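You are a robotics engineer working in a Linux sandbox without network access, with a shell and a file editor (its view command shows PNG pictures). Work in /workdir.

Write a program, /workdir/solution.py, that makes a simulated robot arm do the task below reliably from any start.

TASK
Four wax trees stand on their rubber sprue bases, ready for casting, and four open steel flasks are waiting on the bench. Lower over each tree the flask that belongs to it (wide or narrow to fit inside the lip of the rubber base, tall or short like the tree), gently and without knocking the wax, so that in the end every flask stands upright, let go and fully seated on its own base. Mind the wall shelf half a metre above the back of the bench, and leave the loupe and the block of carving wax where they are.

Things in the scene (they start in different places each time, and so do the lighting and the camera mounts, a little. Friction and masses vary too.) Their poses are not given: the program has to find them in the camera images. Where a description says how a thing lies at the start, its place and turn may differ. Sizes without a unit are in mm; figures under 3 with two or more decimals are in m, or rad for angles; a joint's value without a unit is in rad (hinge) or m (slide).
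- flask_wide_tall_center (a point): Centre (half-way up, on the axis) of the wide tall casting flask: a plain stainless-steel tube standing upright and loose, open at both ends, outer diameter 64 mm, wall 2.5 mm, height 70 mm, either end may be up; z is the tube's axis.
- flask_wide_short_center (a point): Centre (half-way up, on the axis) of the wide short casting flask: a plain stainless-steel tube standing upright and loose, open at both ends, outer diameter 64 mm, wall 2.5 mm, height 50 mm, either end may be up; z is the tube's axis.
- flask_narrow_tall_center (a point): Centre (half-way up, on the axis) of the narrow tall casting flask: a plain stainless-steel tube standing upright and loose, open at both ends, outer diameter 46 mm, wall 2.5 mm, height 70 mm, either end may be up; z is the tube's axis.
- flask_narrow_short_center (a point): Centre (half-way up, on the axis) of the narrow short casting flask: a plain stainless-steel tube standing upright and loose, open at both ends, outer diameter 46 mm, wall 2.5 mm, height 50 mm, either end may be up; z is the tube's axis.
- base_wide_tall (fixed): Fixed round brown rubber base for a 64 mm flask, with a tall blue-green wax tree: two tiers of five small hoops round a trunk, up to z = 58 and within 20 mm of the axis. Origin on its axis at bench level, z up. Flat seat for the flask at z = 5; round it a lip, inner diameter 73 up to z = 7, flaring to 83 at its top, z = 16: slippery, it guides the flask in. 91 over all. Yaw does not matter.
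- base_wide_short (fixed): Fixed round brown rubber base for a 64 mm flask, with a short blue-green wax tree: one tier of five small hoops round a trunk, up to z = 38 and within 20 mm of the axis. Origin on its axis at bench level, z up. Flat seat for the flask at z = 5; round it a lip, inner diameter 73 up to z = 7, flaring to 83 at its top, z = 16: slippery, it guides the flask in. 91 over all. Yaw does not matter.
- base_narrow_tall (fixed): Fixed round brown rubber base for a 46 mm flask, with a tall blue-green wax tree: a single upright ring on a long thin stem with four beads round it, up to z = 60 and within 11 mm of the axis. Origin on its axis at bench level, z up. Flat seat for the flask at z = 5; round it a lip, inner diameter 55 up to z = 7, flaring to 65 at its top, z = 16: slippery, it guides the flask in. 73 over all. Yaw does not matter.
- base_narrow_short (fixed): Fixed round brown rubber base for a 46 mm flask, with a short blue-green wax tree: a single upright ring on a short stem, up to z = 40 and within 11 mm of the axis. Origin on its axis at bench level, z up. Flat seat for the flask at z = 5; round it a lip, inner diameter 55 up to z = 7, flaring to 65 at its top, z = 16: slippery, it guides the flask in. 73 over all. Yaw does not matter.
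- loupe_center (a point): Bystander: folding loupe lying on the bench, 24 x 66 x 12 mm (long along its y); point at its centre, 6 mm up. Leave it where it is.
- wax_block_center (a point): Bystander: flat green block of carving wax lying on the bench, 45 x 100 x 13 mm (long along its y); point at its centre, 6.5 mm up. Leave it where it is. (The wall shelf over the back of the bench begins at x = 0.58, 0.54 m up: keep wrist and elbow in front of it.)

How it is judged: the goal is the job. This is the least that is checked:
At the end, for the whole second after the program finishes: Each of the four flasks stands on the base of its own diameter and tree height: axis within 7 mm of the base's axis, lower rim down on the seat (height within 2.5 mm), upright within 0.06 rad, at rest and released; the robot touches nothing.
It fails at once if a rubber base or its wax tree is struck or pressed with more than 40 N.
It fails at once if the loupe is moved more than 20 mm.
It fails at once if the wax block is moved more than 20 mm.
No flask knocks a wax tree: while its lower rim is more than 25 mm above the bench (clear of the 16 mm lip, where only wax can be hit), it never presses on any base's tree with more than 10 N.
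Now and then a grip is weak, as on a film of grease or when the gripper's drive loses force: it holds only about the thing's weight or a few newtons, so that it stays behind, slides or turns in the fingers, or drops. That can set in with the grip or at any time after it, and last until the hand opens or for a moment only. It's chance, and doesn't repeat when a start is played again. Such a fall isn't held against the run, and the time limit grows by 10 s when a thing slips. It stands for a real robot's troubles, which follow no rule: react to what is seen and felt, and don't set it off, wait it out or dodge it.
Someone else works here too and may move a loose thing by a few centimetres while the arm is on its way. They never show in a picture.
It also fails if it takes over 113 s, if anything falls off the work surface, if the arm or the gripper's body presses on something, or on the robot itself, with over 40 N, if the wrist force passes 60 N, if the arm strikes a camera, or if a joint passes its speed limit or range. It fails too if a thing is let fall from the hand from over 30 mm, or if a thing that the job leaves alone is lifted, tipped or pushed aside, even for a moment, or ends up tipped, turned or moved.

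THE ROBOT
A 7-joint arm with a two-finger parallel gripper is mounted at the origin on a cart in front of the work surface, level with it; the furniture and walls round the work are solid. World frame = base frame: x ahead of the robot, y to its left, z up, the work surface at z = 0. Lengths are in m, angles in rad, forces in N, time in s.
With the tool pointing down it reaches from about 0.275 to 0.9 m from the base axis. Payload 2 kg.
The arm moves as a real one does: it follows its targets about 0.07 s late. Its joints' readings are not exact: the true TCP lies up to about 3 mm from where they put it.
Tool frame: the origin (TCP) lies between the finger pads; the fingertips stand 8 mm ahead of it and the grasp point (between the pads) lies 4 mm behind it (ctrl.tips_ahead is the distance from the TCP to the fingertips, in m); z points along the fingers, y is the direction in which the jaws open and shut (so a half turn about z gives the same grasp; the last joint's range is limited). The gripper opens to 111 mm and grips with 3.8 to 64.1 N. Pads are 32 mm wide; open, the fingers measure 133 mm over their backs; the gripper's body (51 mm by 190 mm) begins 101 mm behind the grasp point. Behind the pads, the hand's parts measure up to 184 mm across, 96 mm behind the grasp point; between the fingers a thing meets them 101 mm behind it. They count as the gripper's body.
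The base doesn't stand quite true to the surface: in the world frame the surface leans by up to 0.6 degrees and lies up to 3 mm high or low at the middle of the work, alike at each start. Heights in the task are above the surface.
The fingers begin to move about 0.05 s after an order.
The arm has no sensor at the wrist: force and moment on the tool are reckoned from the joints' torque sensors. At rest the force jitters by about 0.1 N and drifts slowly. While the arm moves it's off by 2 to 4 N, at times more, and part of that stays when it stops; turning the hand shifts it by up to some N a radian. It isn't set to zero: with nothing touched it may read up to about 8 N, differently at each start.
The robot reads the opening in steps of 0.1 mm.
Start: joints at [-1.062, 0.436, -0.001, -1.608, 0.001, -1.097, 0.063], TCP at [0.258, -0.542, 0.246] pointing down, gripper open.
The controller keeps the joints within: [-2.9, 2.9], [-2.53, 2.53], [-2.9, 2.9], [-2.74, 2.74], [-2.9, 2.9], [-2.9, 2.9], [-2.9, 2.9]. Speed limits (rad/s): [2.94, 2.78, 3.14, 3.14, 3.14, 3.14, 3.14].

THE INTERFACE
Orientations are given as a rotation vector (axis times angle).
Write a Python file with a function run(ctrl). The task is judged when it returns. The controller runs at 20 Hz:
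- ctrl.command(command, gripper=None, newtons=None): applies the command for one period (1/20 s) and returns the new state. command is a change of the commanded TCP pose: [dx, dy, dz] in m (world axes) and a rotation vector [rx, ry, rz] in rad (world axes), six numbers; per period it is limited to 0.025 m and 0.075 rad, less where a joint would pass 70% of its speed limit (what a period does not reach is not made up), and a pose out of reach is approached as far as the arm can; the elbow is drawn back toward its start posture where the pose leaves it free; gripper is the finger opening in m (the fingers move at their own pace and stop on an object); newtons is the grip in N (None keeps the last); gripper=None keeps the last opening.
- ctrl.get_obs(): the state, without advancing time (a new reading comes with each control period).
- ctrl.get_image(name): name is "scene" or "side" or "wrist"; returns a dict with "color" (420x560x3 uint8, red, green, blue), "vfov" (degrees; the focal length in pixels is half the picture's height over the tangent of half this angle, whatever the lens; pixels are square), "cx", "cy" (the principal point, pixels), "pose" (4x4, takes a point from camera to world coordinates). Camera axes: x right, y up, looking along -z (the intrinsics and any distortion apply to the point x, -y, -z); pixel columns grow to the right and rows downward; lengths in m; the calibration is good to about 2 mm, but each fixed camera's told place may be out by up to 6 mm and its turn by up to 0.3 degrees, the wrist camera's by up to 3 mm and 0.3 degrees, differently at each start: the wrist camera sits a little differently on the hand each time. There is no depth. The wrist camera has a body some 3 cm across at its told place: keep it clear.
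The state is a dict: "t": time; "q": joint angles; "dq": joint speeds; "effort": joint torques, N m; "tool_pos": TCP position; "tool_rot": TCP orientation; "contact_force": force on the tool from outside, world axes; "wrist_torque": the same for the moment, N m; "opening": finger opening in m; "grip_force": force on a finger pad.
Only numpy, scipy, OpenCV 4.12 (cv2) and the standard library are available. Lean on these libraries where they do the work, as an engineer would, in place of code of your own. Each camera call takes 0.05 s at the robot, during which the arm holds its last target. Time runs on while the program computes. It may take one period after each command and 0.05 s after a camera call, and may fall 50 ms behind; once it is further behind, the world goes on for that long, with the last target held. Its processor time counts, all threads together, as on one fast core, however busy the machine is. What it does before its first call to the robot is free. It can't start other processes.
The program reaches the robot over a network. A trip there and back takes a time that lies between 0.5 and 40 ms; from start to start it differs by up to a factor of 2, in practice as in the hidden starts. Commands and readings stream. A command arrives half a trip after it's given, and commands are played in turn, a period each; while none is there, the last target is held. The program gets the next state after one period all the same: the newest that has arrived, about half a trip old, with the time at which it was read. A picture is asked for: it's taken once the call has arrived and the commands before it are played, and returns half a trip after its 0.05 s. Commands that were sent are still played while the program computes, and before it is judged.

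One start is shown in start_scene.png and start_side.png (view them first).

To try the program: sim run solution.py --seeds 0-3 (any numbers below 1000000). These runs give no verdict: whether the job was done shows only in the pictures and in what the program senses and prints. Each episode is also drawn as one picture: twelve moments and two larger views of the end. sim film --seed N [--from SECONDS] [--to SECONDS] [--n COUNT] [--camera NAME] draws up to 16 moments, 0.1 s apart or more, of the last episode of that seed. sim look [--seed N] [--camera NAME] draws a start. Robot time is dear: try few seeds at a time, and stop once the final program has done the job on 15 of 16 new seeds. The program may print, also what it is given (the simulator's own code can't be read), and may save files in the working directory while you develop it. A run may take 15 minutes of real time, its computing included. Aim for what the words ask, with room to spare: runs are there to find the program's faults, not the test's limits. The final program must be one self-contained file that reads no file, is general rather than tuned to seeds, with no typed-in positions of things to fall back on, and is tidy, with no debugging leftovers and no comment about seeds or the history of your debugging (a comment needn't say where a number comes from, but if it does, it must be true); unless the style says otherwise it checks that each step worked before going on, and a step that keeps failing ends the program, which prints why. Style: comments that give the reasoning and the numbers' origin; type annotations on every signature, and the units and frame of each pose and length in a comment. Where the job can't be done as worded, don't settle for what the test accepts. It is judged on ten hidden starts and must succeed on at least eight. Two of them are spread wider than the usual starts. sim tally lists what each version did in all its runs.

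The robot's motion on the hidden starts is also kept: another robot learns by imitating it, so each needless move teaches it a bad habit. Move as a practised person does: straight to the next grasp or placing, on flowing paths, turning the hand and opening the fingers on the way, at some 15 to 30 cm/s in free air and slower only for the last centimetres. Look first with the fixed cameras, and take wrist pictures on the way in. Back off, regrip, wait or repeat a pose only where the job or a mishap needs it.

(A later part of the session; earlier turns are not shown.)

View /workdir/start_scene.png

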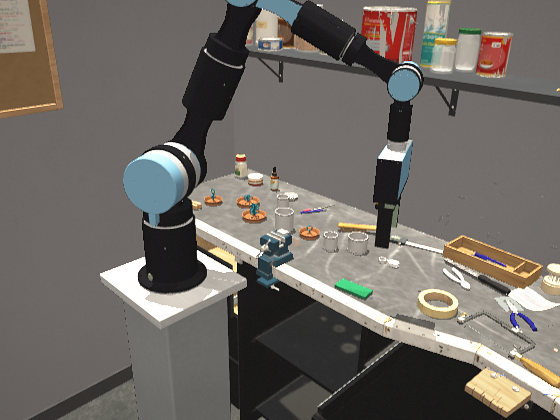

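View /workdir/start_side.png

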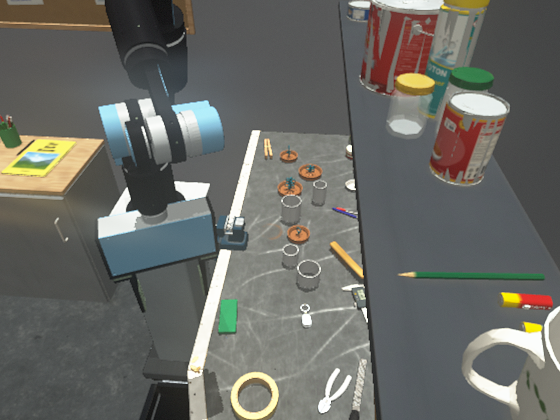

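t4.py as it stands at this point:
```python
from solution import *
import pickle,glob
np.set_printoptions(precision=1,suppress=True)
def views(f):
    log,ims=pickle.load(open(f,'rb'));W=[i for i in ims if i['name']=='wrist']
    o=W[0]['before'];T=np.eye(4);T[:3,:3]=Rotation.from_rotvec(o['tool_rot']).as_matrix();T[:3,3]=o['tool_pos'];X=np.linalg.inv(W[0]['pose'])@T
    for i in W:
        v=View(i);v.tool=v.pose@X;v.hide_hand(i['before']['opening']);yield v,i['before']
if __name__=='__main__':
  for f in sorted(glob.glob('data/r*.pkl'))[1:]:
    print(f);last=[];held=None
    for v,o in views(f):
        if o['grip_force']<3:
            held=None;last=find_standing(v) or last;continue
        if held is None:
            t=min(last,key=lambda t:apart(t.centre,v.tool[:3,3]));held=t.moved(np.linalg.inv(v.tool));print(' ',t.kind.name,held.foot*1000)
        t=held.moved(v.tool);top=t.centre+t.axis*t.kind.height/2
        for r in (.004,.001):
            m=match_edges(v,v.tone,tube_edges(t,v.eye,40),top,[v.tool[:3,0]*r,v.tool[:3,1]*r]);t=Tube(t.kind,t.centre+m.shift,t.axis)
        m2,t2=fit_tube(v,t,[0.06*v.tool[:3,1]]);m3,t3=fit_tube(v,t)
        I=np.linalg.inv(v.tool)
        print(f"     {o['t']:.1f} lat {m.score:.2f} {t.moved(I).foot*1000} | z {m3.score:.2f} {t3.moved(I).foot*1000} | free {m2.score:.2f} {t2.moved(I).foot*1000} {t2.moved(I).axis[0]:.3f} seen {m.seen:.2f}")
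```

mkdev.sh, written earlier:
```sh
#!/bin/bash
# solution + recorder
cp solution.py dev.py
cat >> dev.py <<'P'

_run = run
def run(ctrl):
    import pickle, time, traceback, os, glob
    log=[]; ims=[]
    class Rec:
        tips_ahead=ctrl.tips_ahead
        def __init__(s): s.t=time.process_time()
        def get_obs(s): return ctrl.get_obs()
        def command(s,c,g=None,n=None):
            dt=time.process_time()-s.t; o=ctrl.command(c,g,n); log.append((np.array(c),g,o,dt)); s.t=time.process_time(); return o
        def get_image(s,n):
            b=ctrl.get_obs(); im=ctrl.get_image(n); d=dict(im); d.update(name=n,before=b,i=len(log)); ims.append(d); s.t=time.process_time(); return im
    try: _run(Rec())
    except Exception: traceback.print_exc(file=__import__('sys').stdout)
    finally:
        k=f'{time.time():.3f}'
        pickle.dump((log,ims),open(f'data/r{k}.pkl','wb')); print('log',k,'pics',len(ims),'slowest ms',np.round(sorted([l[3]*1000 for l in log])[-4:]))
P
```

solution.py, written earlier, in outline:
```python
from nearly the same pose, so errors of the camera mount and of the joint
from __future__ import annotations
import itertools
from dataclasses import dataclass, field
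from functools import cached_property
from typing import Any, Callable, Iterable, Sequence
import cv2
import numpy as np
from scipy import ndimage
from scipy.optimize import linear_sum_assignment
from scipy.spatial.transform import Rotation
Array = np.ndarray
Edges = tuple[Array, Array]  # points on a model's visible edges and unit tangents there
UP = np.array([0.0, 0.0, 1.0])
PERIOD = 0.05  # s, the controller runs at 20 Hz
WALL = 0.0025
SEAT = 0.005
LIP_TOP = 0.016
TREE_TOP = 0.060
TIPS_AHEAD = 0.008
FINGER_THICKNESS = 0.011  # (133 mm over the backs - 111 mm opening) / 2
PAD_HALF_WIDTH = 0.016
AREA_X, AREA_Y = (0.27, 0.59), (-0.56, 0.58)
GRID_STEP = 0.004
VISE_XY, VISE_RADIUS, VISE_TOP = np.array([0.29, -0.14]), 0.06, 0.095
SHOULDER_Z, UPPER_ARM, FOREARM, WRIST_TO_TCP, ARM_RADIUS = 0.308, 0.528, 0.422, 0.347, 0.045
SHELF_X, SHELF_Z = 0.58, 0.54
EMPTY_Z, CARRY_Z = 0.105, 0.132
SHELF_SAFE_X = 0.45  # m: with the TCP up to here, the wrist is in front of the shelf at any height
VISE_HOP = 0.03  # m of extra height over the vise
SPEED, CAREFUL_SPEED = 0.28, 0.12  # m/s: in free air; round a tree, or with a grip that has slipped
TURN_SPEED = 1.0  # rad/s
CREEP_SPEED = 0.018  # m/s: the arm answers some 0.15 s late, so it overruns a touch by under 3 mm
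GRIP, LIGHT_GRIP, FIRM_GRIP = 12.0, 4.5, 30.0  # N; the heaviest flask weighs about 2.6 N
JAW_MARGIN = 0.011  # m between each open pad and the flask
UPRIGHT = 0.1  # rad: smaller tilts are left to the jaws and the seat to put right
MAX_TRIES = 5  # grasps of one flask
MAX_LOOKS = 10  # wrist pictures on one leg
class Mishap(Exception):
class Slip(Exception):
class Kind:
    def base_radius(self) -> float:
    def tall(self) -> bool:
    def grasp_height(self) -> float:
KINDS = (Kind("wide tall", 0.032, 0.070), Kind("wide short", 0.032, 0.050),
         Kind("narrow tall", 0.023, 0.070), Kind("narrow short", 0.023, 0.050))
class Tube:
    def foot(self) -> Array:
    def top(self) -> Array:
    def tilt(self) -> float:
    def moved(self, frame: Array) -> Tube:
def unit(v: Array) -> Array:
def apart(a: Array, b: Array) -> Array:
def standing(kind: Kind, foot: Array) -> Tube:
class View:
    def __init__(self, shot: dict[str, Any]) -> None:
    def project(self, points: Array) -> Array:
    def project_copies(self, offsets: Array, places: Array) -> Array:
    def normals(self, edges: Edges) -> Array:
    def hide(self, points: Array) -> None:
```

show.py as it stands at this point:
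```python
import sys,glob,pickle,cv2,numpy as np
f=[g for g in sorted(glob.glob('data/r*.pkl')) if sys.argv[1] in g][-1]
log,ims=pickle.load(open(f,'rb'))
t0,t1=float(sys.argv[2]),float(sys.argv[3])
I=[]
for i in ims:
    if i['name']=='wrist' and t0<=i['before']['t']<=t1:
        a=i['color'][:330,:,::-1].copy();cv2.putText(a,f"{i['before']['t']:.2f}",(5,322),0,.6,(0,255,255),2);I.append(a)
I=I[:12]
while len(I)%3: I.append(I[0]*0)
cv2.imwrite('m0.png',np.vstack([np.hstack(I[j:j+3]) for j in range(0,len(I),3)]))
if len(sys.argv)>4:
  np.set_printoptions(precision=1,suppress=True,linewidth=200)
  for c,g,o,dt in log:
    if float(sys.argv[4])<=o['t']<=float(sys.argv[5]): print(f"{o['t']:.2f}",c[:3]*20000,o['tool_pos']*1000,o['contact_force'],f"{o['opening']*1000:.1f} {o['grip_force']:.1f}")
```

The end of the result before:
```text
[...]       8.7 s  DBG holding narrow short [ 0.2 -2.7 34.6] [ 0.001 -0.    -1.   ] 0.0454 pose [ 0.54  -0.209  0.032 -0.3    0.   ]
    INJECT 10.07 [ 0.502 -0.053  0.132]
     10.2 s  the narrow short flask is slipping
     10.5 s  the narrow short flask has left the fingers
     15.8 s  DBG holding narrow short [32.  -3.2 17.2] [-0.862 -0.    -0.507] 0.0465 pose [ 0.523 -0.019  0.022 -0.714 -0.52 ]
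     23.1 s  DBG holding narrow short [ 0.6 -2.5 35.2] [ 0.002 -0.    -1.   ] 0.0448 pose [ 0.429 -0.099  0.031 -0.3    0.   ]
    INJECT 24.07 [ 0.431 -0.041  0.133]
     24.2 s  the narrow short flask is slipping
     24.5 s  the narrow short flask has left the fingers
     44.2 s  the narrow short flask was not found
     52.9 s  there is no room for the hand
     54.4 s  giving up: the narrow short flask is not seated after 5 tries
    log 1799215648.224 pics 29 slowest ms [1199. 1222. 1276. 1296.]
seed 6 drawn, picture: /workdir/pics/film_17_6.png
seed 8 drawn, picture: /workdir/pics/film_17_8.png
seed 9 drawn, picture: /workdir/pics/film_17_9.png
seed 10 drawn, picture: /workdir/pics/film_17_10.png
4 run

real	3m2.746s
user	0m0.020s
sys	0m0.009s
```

```bash
cd /workdir; python3 show.py 623.339 13.5 40;cp m0.png m1.png; python3 show.py 664.584 13.3 50 39.2 41; cp m0.png m2.png; python3 show.py 720.041 13.8 40; cp m0.png m3.png;  python3 show.py 648.224 10.5 36
```

View /workdir/m1.png

View /workdir/m2.png

View /workdir/m3.png

View /workdir/m0.png

View /workdir/pics/film_17_8.png

```text
39.23 [ 146.9 -140.5    0. ] [537.7 209.2 133. ] [6.  2.9 1.7] 86.0 0.0
39.28 [ 172.4 -164.9    0. ] [544.7 202.7 133. ] [6.8 3.4 2.2] 86.0 0.0
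39.33 [ 190.9 -182.7    0. ] [553.3 194.3 133. ] [6.9 3.1 2.5] 86.0 0.0
39.38 [ 200.7 -192.     0. ] [563.  184.6 132.8] [6.9 2.8 3. ] 86.0 0.0
39.43 [ 202.3 -193.6    0. ] [573.3 174.2 132.6] [7.8 2.  2.5] 86.0 0.0
39.48 [ 202.3 -193.6    0. ] [583.7 163.7 132.4] [6.9 1.5 2.5] 86.0 0.0
39.53 [ 201.8 -193.     0. ] [594.  153.3 132.1] [7.1 1.2 2.4] 86.0 0.0
39.58 [ 195.  -186.5    0. ] [604.1 143.2 132. ] [7.6 1.9 2. ] 86.0 0.0
39.63 [ 179.1 -171.3    0. ] [614.  133.4 131.8] [ 6.9 -0.4  2.3] 86.0 0.0
39.68 [ 155.5 -148.8    0. ] [623.3 124.2 131.7] [7.2 0.4 2.9] 86.0 0.0
39.73 [ 126.6 -121.1    0. ] [631.6 116.  131.4] [6.9 0.5 2.7] 86.0 0.0
39.78 [ 95.3 -91.1   0. ] [638.5 108.9 131.1] [7.6 0.6 3.8] 86.0 0.0
```

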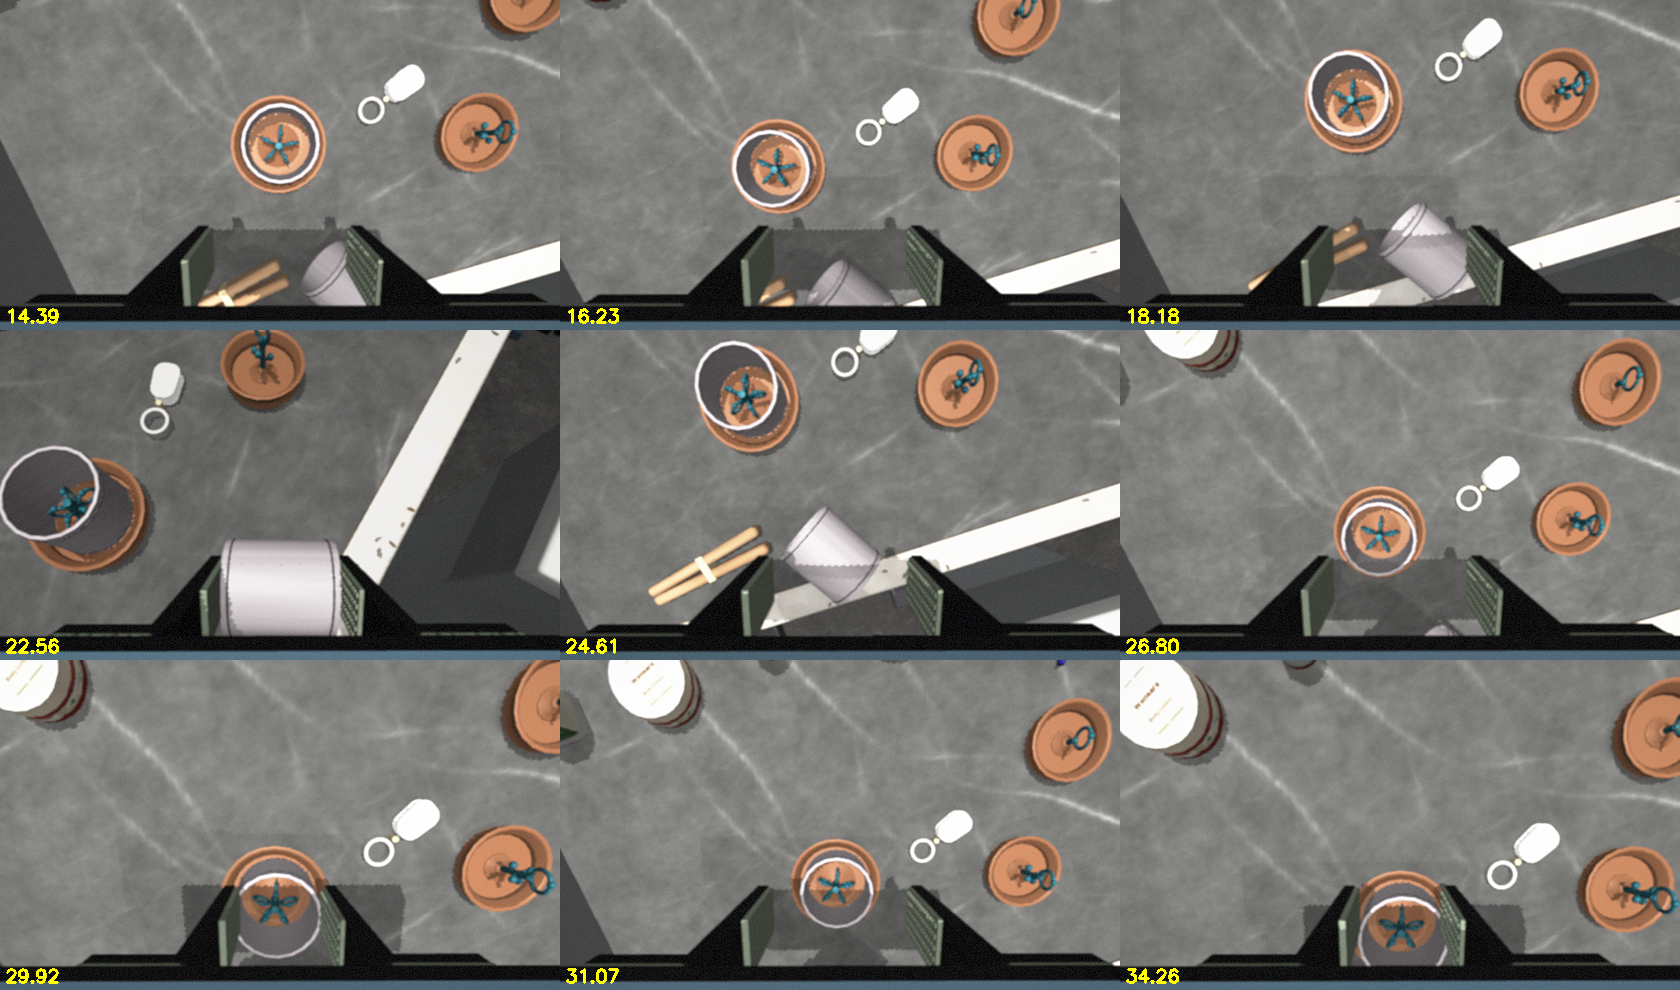

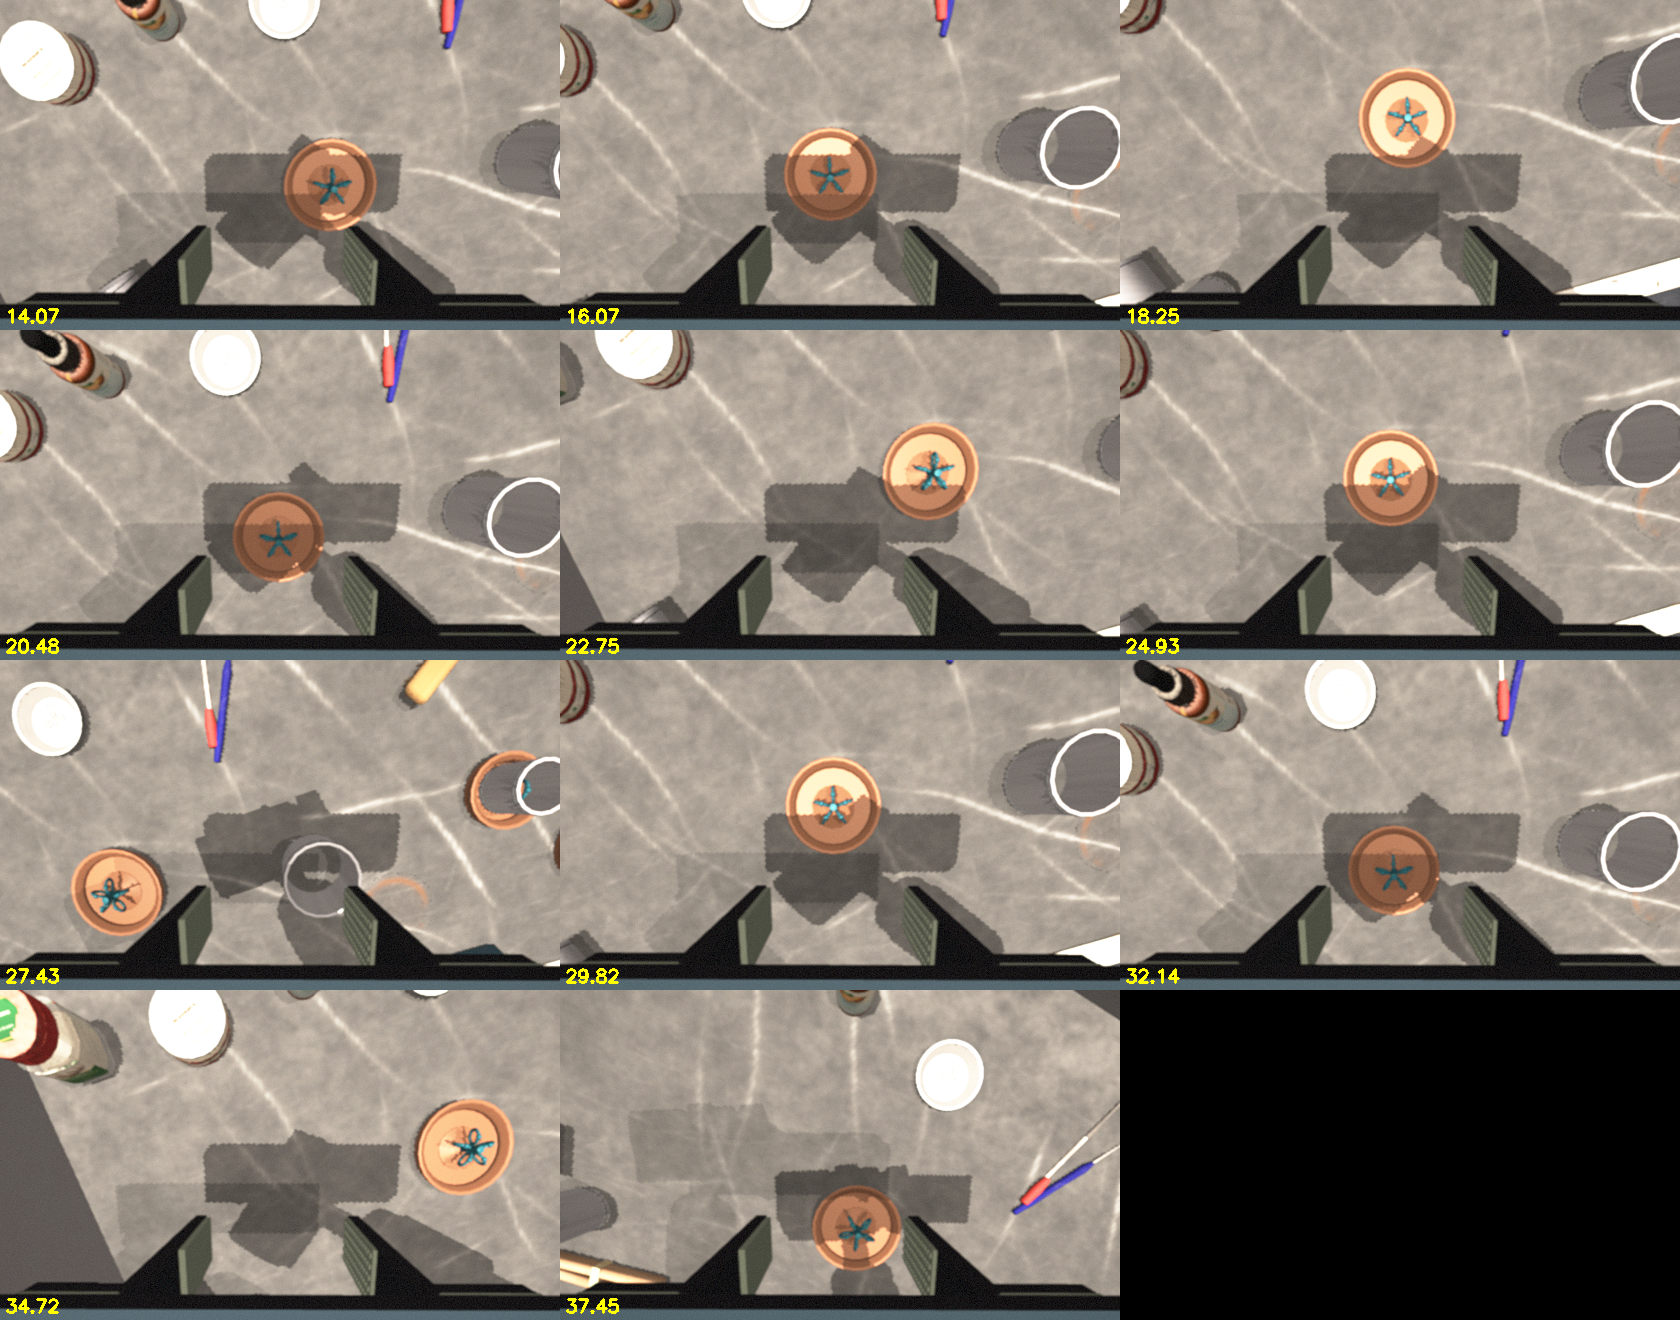

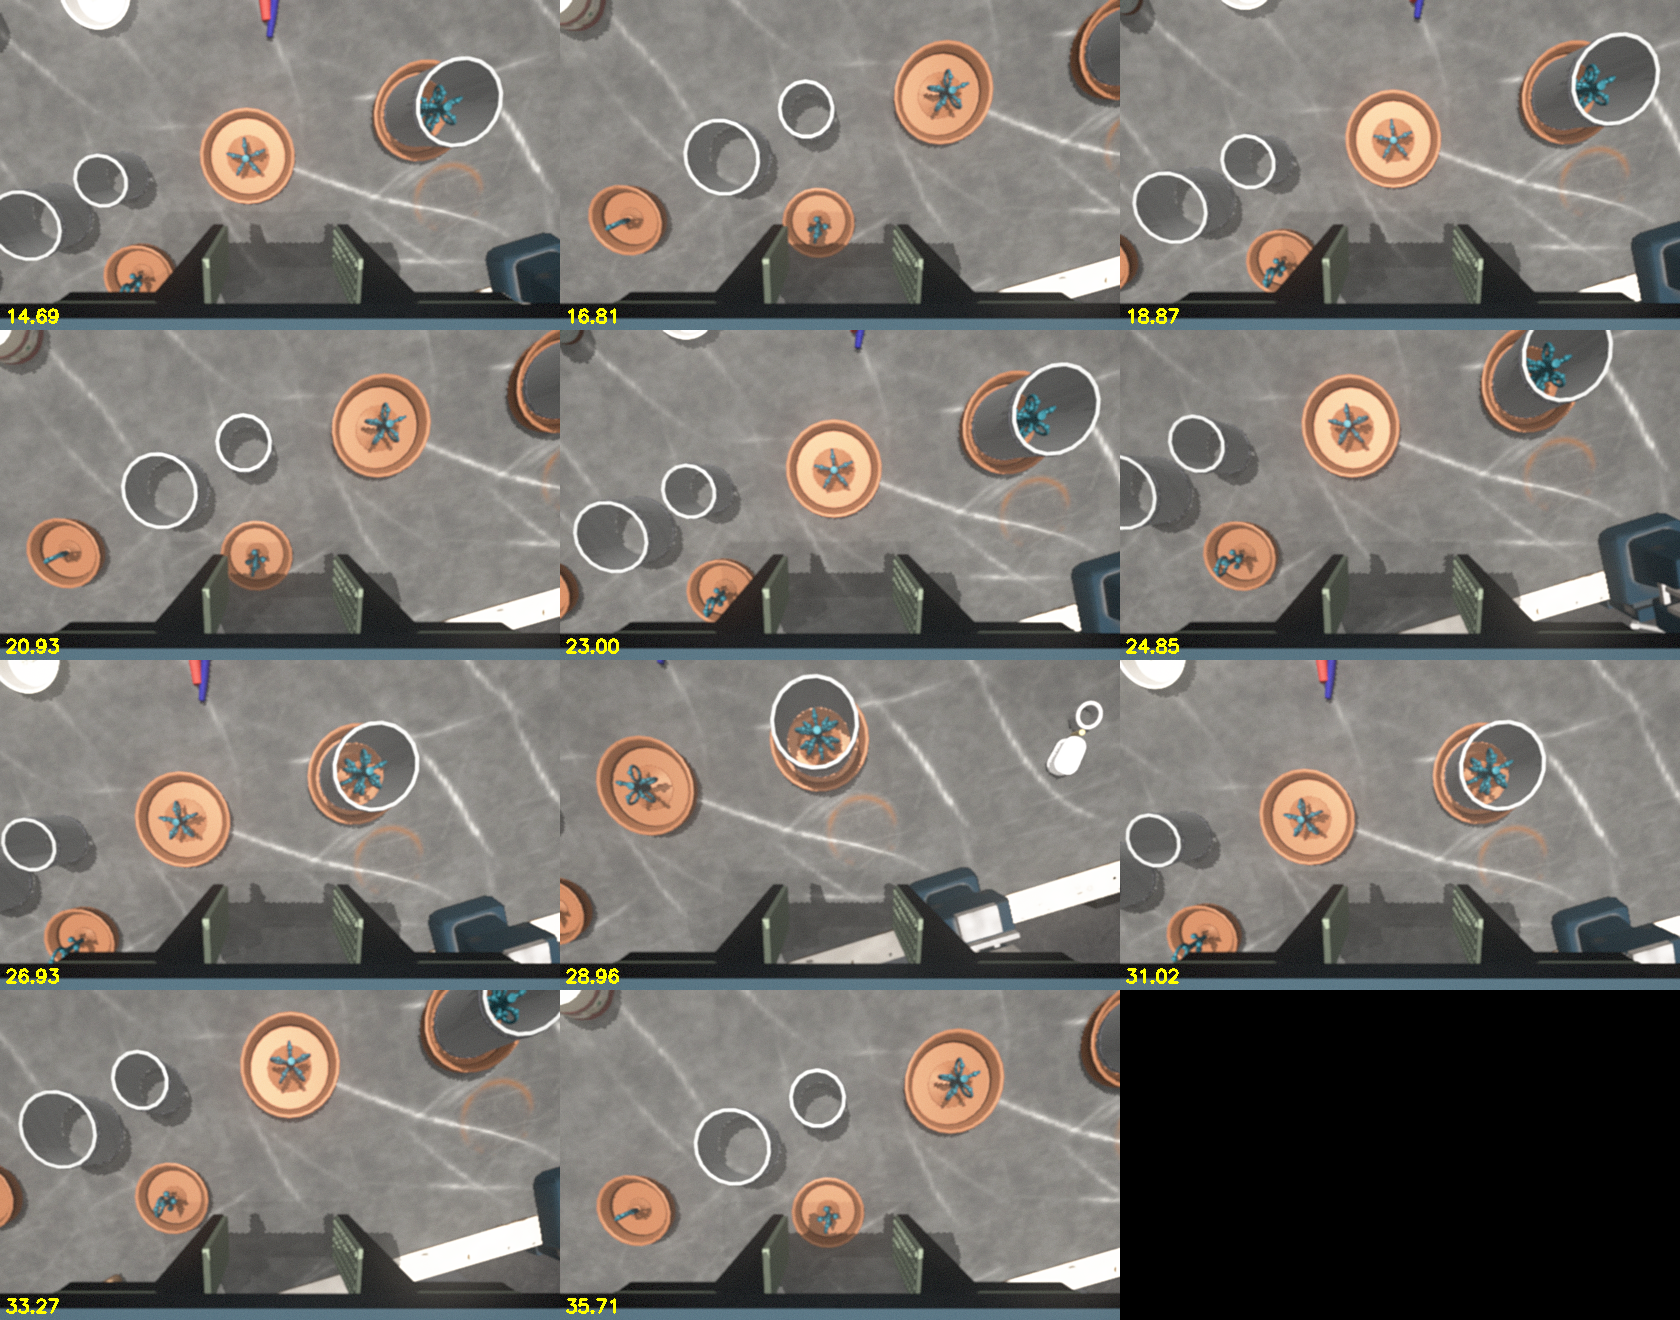

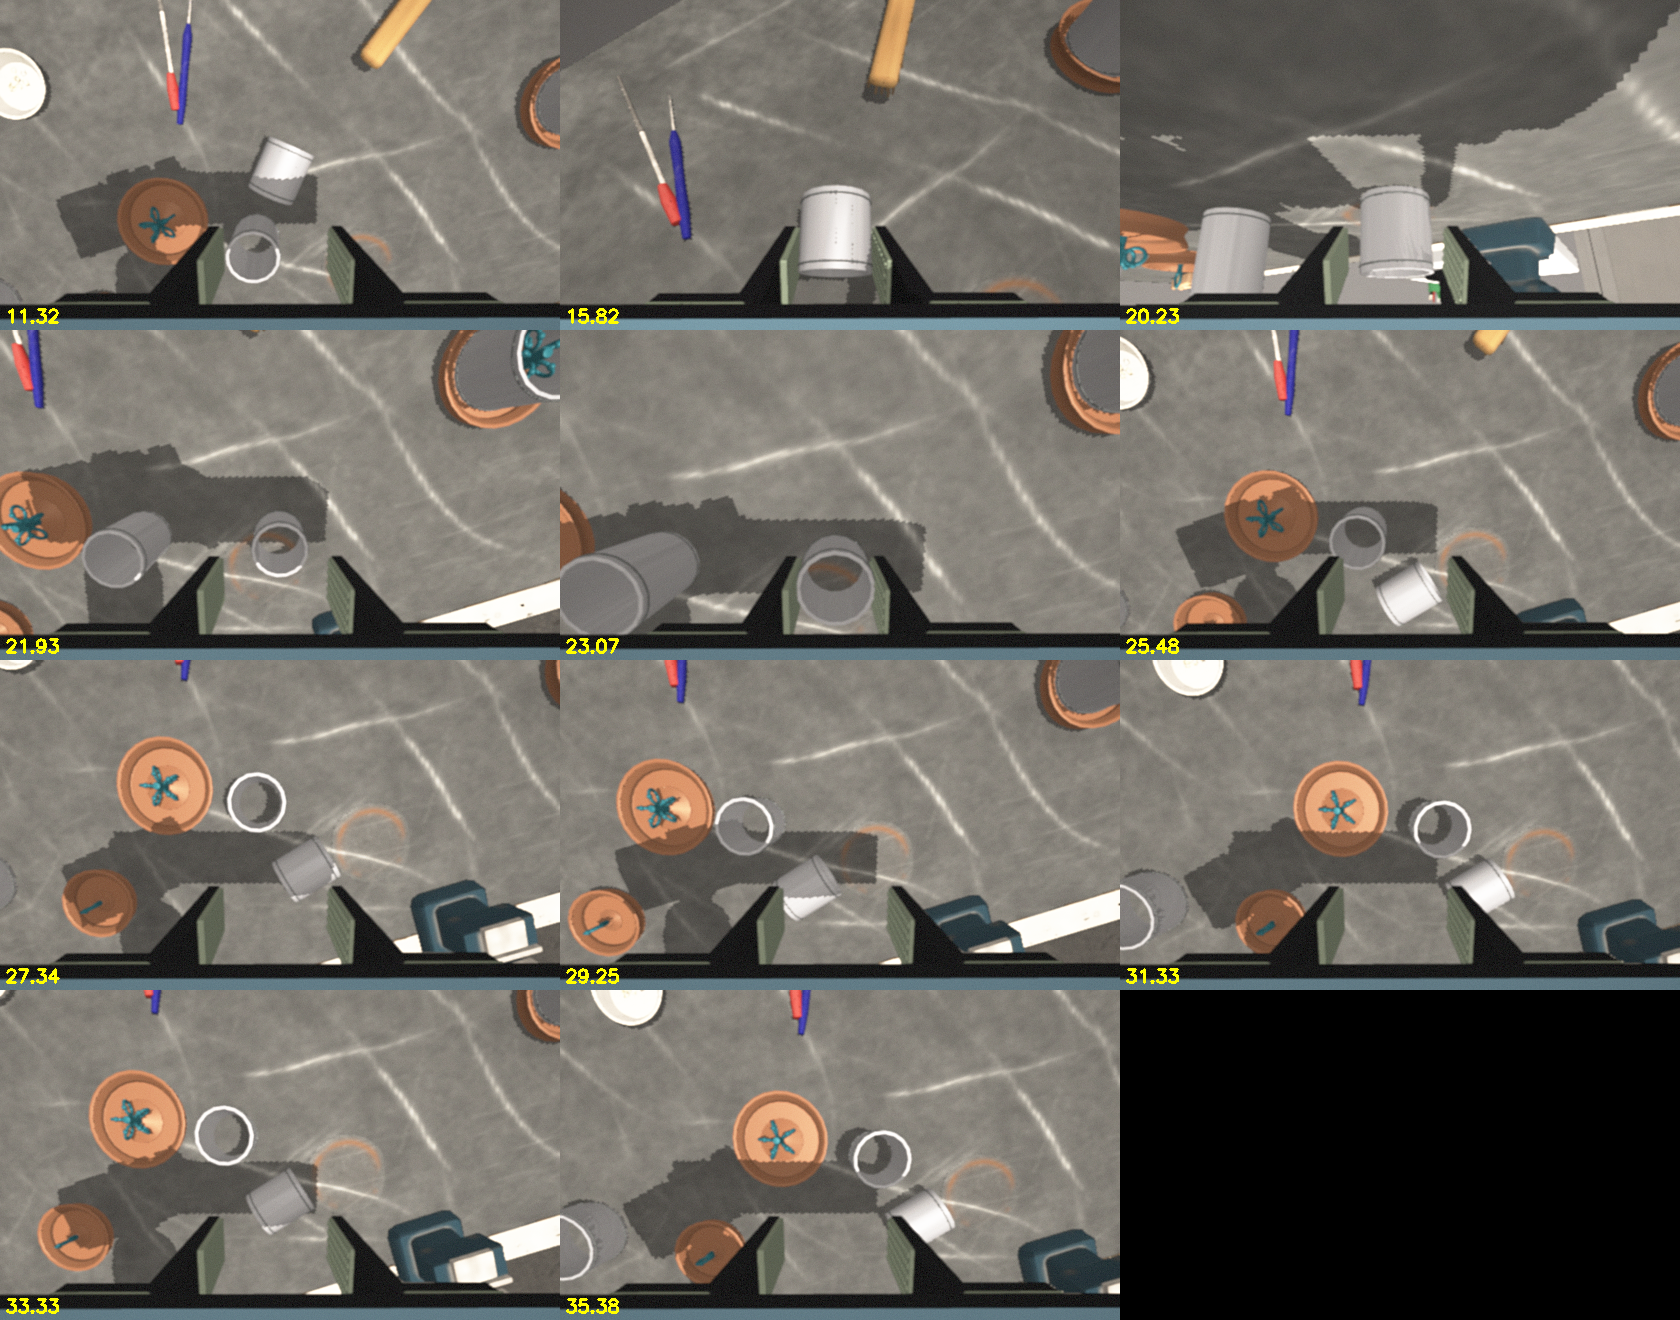

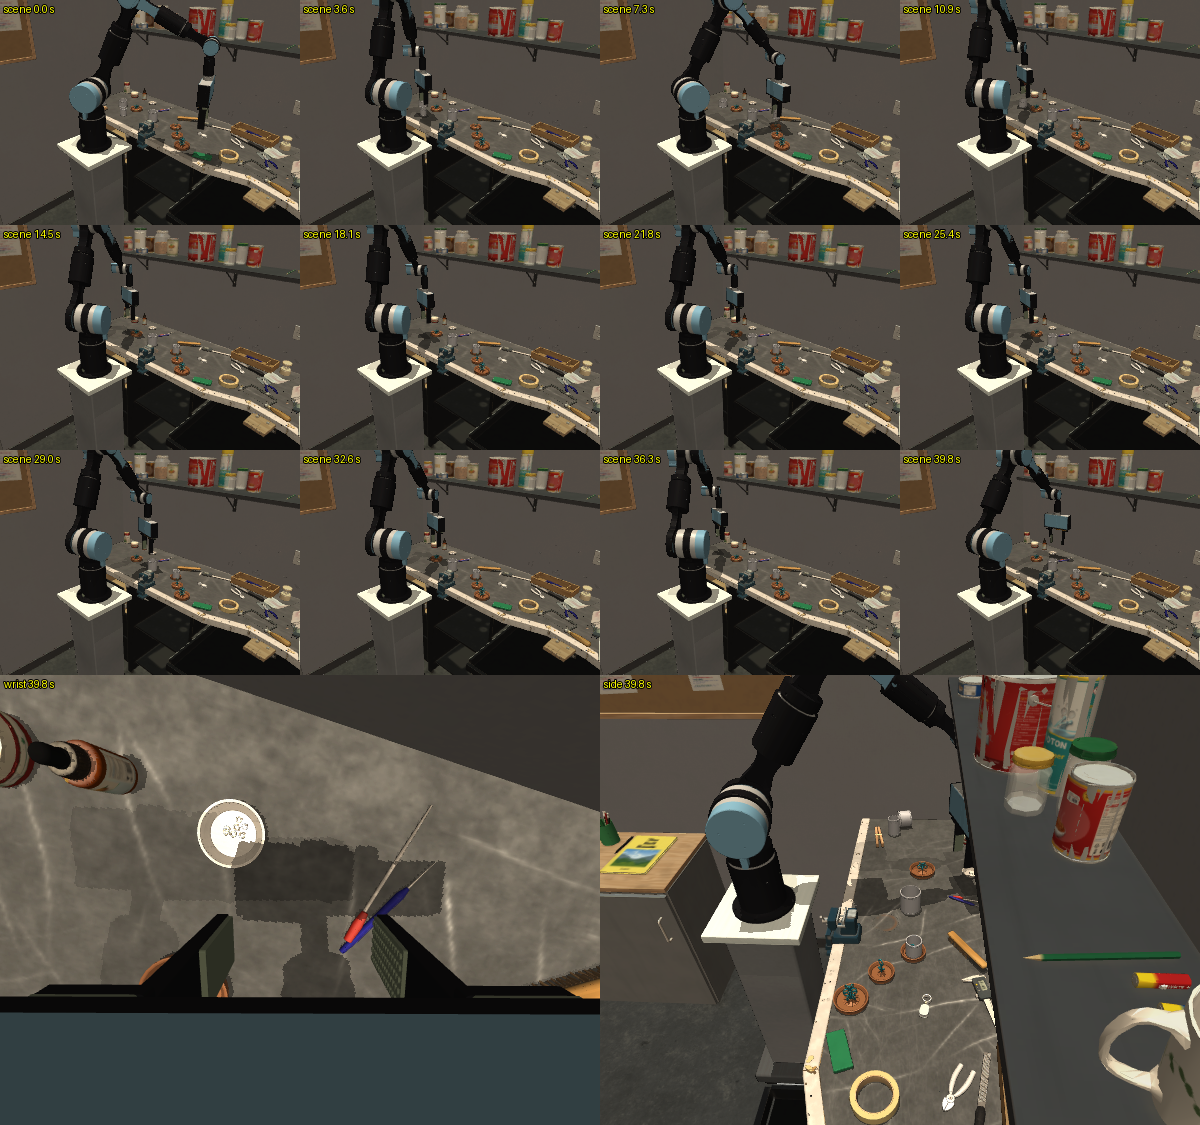

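```bash
cd /workdir; cat > t5.py <<'E'
from t4 import *
import solution as S,time
C=[('623.339',18.18,0,(1430-1120,250)),('623.339',24.61,0,(832-560,555-330)),('648.224',11.32,3,(280,170)),('648.224',25.48,3,(1408-1120,595-330)),('648.224',27.34,3,(307,870-660)),('648.224',29.25,3,(808-560,888-660)),('648.224',33.33,3,(280,1200-990)),('648.224',31.33,3,(1485-1120,885-660)),('648.224',15.82,3,(275,230))]
def get(tag,t):
    f=[g for g in glob.glob('data/r*.pkl') if tag in g][0]
    return min(views(f),key=lambda x:abs(x[1]['t']-t))[0]
def draw(v,tube,px,txt=''):
    im=cv2.resize(v.rgb[...,::-1],None,fx=3,fy=3,interpolation=cv2.INTER_CUBIC)
    if tube:
        for q in v.project(tube_edges(tube,v.eye,40)[0]): cv2.circle(im,tuple((q*3+1).astype(int)),1,(0,0,255),-1)
    im=np.pad(im,((300,300),(300,300),(0,0)));x,y=px[0]*3+300,px[1]*3+300
    im=im[y-200:y+200,x-200:x+200].copy();cv2.putText(im,txt,(5,20),0,.6,(0,255,255),2);return im
if __name__=='__main__':
  I=[]
  for tag,t,k,px in C:
    v=get(tag,t);r=np.linalg.inv(v.matrix)@np.r_[px,1];p=v.eye+r*(.025-v.eye[2])/r[2]
    t0=time.time();tube=find_fallen(v,KINDS[k],p+(.015,-.02,0));t0=time.time()-t0
    m=fit_tube(v,tube,tilts(tube,.06))[0] if tube else None
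    I.append(draw(v,tube,px,f"{m.score:.2f} {m.seen:.2f} {tube.tilt:.2f} z{tube.centre[2]*1000:.0f} {t0:.1f}s" if tube else 'none'))
  cv2.imwrite('m0.png',np.vstack([np.hstack(I[j:j+3]) for j in (0,3,6)]))
E
python3 t5.py
```

View /workdir/m0.png

```bash
cd /workdir; ./mkdev.sh 0; time sim run dev.py --seeds 11-18 2>&1 | grep -v "DBG h\|DBG  held\|drawn"
```

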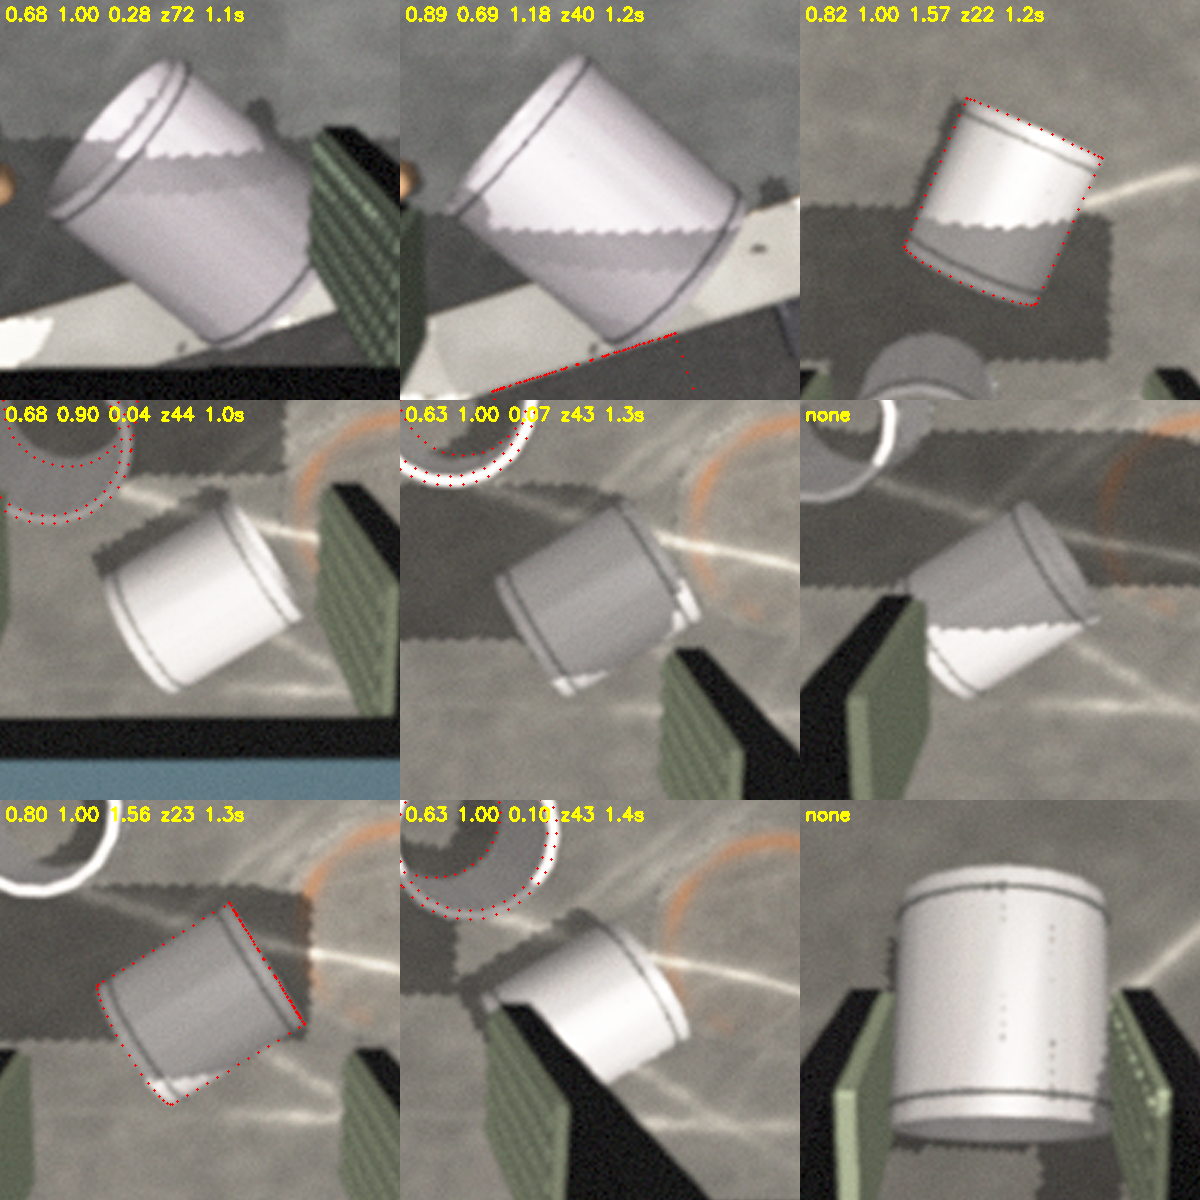

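```text
seed 11: stopped at 59.18 s: the arm or the gripper's body pressed on something with over 40 N (arm wrist1 on wall_x0_c0) (59.18 s, 0.29 s of it while the program computed)
  peaks (forces smoothed over 0.04 s; joint_speed as a share of its limit): {'wrist_N': 39.74, 'joint_speed': 0.32}
  printed:
      9.2 s  the narrow short flask was not found
     17.8 s  the narrow short flask was not found
     25.4 s  the wide tall flask was not found
     37.8 s  the wide tall flask was not found
     49.5 s  the wide tall flask was not found
     57.4 s  the wide tall flask was not found
    log 1799216003.706 pics 65 slowest ms [ 48.  51.  55. 309.]
seed 12: ran (28.53 s, 0.3 s of it while the program computed)
  peaks (forces smoothed over 0.04 s; joint_speed as a share of its limit): {'wrist_N': 7.88, 'joint_speed': 0.21}
  printed:
      6.9 s  DBG  touch at -1.6 [0.7 1.6 8. ] maxpush 2.3
      7.0 s  DBG  released 0.81 [ 0.6 -0.8 10.2] 0.009
      7.0 s  the narrow short flask is seated
     14.6 s  DBG  touch at 1.6 [-1.  -0.7 10.8] maxpush 1.1
     14.7 s  DBG  released 0.79 [ 0.8 -0.5  6.8] 0.008
     14.7 s  the narrow tall flask is seated
     20.1 s  DBG  touch at 3.5 [-1.3 -0.7  8.9] maxpush 1.4
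     20.3 s  DBG  released 0.71 [-0.2  0.   7.2] 0.009
     20.3 s  the wide tall flask is seated
     25.7 s  DBG  touch at 3.5 [-0.8  0.3  5.3] maxpush 1.3
     25.9 s  DBG  released 0.74 [ 0.4 -0.2  7.9] 0.009
     25.9 s  the wide short flask is seated
     27.0 s  the narrow tall flask is seated
    log 1799215885.450 pics 22 slowest ms [ 39.  42.  64. 319.]
seed 13: ran (24.49 s, 0.29 s of it while the program computed)
  peaks (forces smoothed over 0.04 s; joint_speed as a share of its limit): {'wrist_N': 7.63, 'joint_speed': 0.22}; upsets: ['flask_wide_tall was moved 32 mm at 7.5 s']
  printed:
      5.8 s  DBG  touch at 1.8 [-0.2  1.9 11.3] maxpush 1.6
      6.0 s  DBG  released 0.71 [ 0.7 -0.7  6.9] 0.004
      6.0 s  the wide short flask is seated
     11.0 s  DBG  touch at -0.1 [-0.6  1.2 10.1] maxpush 1.3
     11.2 s  DBG  released 0.66 [ 1.2 -0.6  6.6] 0.005
     11.2 s  the narrow short flask is seated
     16.6 s  DBG  touch at -0.6 [-0.2  0.8 11.7] maxpush 1.2
     16.7 s  DBG  released 0.68 [ 1.  -0.3  6.7] 0.003
     16.7 s  the narrow tall flask is seated
     22.3 s  DBG  touch at -0.9 [-1.3 -0.  11. ] maxpush 1.3
     22.5 s  DBG  released 0.71 [ 0.9 -0.4  6.5] 0.001
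     22.5 s  the wide tall flask is seated
    log 1799215885.506 pics 23 slowest ms [ 44.  44.  47. 308.]
seed 14: ran (24.71 s, 0.32 s of it while the program computed)
  peaks (forces smoothed over 0.04 s; joint_speed as a share of its limit): {'wrist_N': 8.31, 'joint_speed': 0.23}
  printed:
      6.1 s  DBG  touch at -1.3 [-0.8  0.7 11.8] maxpush 1.3
      6.2 s  DBG  released 0.79 [ 0.7 -0.8  5.1] 0.015
      6.2 s  the wide short flask is seated
     11.9 s  DBG  touch at -3.0 [-0.9  0.8 11.9] maxpush 1.2
     12.1 s  DBG  released 0.73 [ 0.9 -0.6  5.2] 0.015
     12.1 s  the wide tall flask is seated
     17.8 s  DBG  touch at -1.4 [-1.6 -0.9  7. ] maxpush 1.2
     17.9 s  DBG  released 0.68 [ 0.9 -0.6  6.4] 0.016
     17.9 s  the narrow short flask is seated
     22.6 s  DBG  touch at -0.8 [-0.9  0.4 11.9] maxpush 1.5
     22.7 s  DBG  released 0.70 [ 0.7 -0.4  5.5] 0.014
     22.7 s  the narrow tall flask is seated
    log 1799215877.757 pics 21 slowest ms [ 48.  48.  49. 324.]
seed 15: stopped at 60.53 s: the arm or the gripper's body pressed on something with over 40 N (arm wrist1 on wall_x0_c0) (60.53 s, 0.24 s of it while the program computed)
  peaks (forces smoothed over 0.04 s; joint_speed as a share of its limit): {'wrist_N': 8.05, 'joint_speed': 0.37}
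  printed:
     10.1 s  the narrow tall flask was not found
     20.9 s  the narrow tall flask was not found
     29.1 s  the narrow tall flask was not found
     41.2 s  the narrow tall flask was not found
     51.0 s  the wide short flask was not found
    log 1799216095.294 pics 61 slowest ms [ 52.  55.  56. 272.]
seed 16: ran (28.21 s, 0.3 s of it while the program computed)
  peaks (forces smoothed over 0.04 s; joint_speed as a share of its limit): {'wrist_N': 8.81, 'joint_speed': 0.23}; upsets: ['flask_wide_tall was moved 20 mm at 4.6 s']
  printed:
      6.5 s  DBG  touch at 1.1 [-0.3  0.4 11. ] maxpush 1.2
      6.7 s  DBG  released 0.78 [ 0.6 -0.8  8. ] 0.006
      6.7 s  the narrow short flask is seated
     13.1 s  DBG  touch at -1.9 [-0.3  1.2 10.9] maxpush 1.7
     13.3 s  DBG  released 0.77 [ 1.  -0.5  5.8] 0.005
     13.3 s  the narrow tall flask is seated
     18.1 s  DBG  touch at 0.6 [-0.6  1.8 12.7] maxpush 1.3
     18.2 s  DBG  released 0.77 [ 0.9 -0.5  7. ] 0.005
     18.2 s  the wide tall flask is seated
     26.0 s  DBG  touch at -0.5 [-0.4  0.8  7.9] maxpush 0.9
     26.1 s  DBG  released 0.83 [ 0.8 -0.4  6. ] 0.005
     26.1 s  the wide short flask is seated
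    log 1799215958.645 pics 21 slowest ms [ 43.  44.  46. 303.]
seed 17: ran (26.65 s, 0.29 s of it while the program computed)
  peaks (forces smoothed over 0.04 s; joint_speed as a share of its limit): {'wrist_N': 8.49, 'joint_speed': 0.22}
  printed:
      2.7 s  the wide tall flask is slipping
      3.1 s  DBG  touch at 0.8 [-0.4 -0.5  7.5] maxpush 0.2
      3.3 s  DBG  released 0.69 [ -74.1 -538.7    2. ] 0.007
      7.7 s  DBG  touch at 4.3 [-0.1 -0.3  5. ] maxpush 1.1
      7.8 s  DBG  released 0.75 [-0.4 -0.7  6.5] 0.006
      7.8 s  the wide tall flask is seated
     13.8 s  DBG  touch at 0.8 [-0.2  1.6 10.2] maxpush 1.1
     14.0 s  DBG  released 0.80 [ 0.8 -0.2  6.3] 0.005
     14.0 s  the narrow short flask is seated
     18.7 s  DBG  touch at 0.1 [-1.1  0.2 12.2] maxpush 1.6
     18.9 s  DBG  released 0.76 [ 0.7 -0.5  5.9] 0.004
     18.9 s  the narrow tall flask is seated
     24.4 s  DBG  touch at 0.5 [-1.2 -0.6 10.8] maxpush 1.4
     24.6 s  DBG  released 0.77 [ 0.7 -0.2  6.5] 0.003
     24.6 s  the wide short flask is seated
    log 1799215949.842 pics 24 slowest ms [ 38.  40.  43. 291.]
seed 18: ran (27.33 s, 0.29 s of it while the program computed)
  peaks (forces smoothed over 0.04 s; joint_speed as a share of its limit): {'wrist_N': 8.67, 'joint_speed': 0.22}; upsets: ['flask_wide_tall was moved 35 mm at 5.4 s']
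  printed:
      7.2 s  DBG  touch at 1.8 [-0.6  0.4 11.5] maxpush 1.1
      7.4 s  DBG  released 0.69 [ 1.  -0.5  8.8] 0.008
      7.4 s  the narrow tall flask is seated
     13.1 s  DBG  touch at -2.7 [-1.  -0.5 10.9] maxpush 1.0
     13.3 s  DBG  released 0.75 [ 1.2 -0.9  5.6] 0.005
     13.3 s  the narrow short flask is seated
     19.5 s  DBG  touch at -0.5 [ 0.3  0.4 11.3] maxpush 1.3
     19.6 s  DBG  released 0.69 [ 1.  -0.8  7.1] 0.006
     19.6 s  the wide tall flask is seated
     25.1 s  DBG  touch at 0.1 [ 0.1  1.6 10.9] maxpush 1.4
     25.3 s  DBG  released 0.71 [ 0.8 -1.   7.2] 0.010
     25.3 s  the wide short flask is seated
    log 1799216019.543 pics 20 slowest ms [ 40.  40.  46. 319.]
8 run

real	5m27.324s
user	0m0.028s
sys	0m0.004s
```

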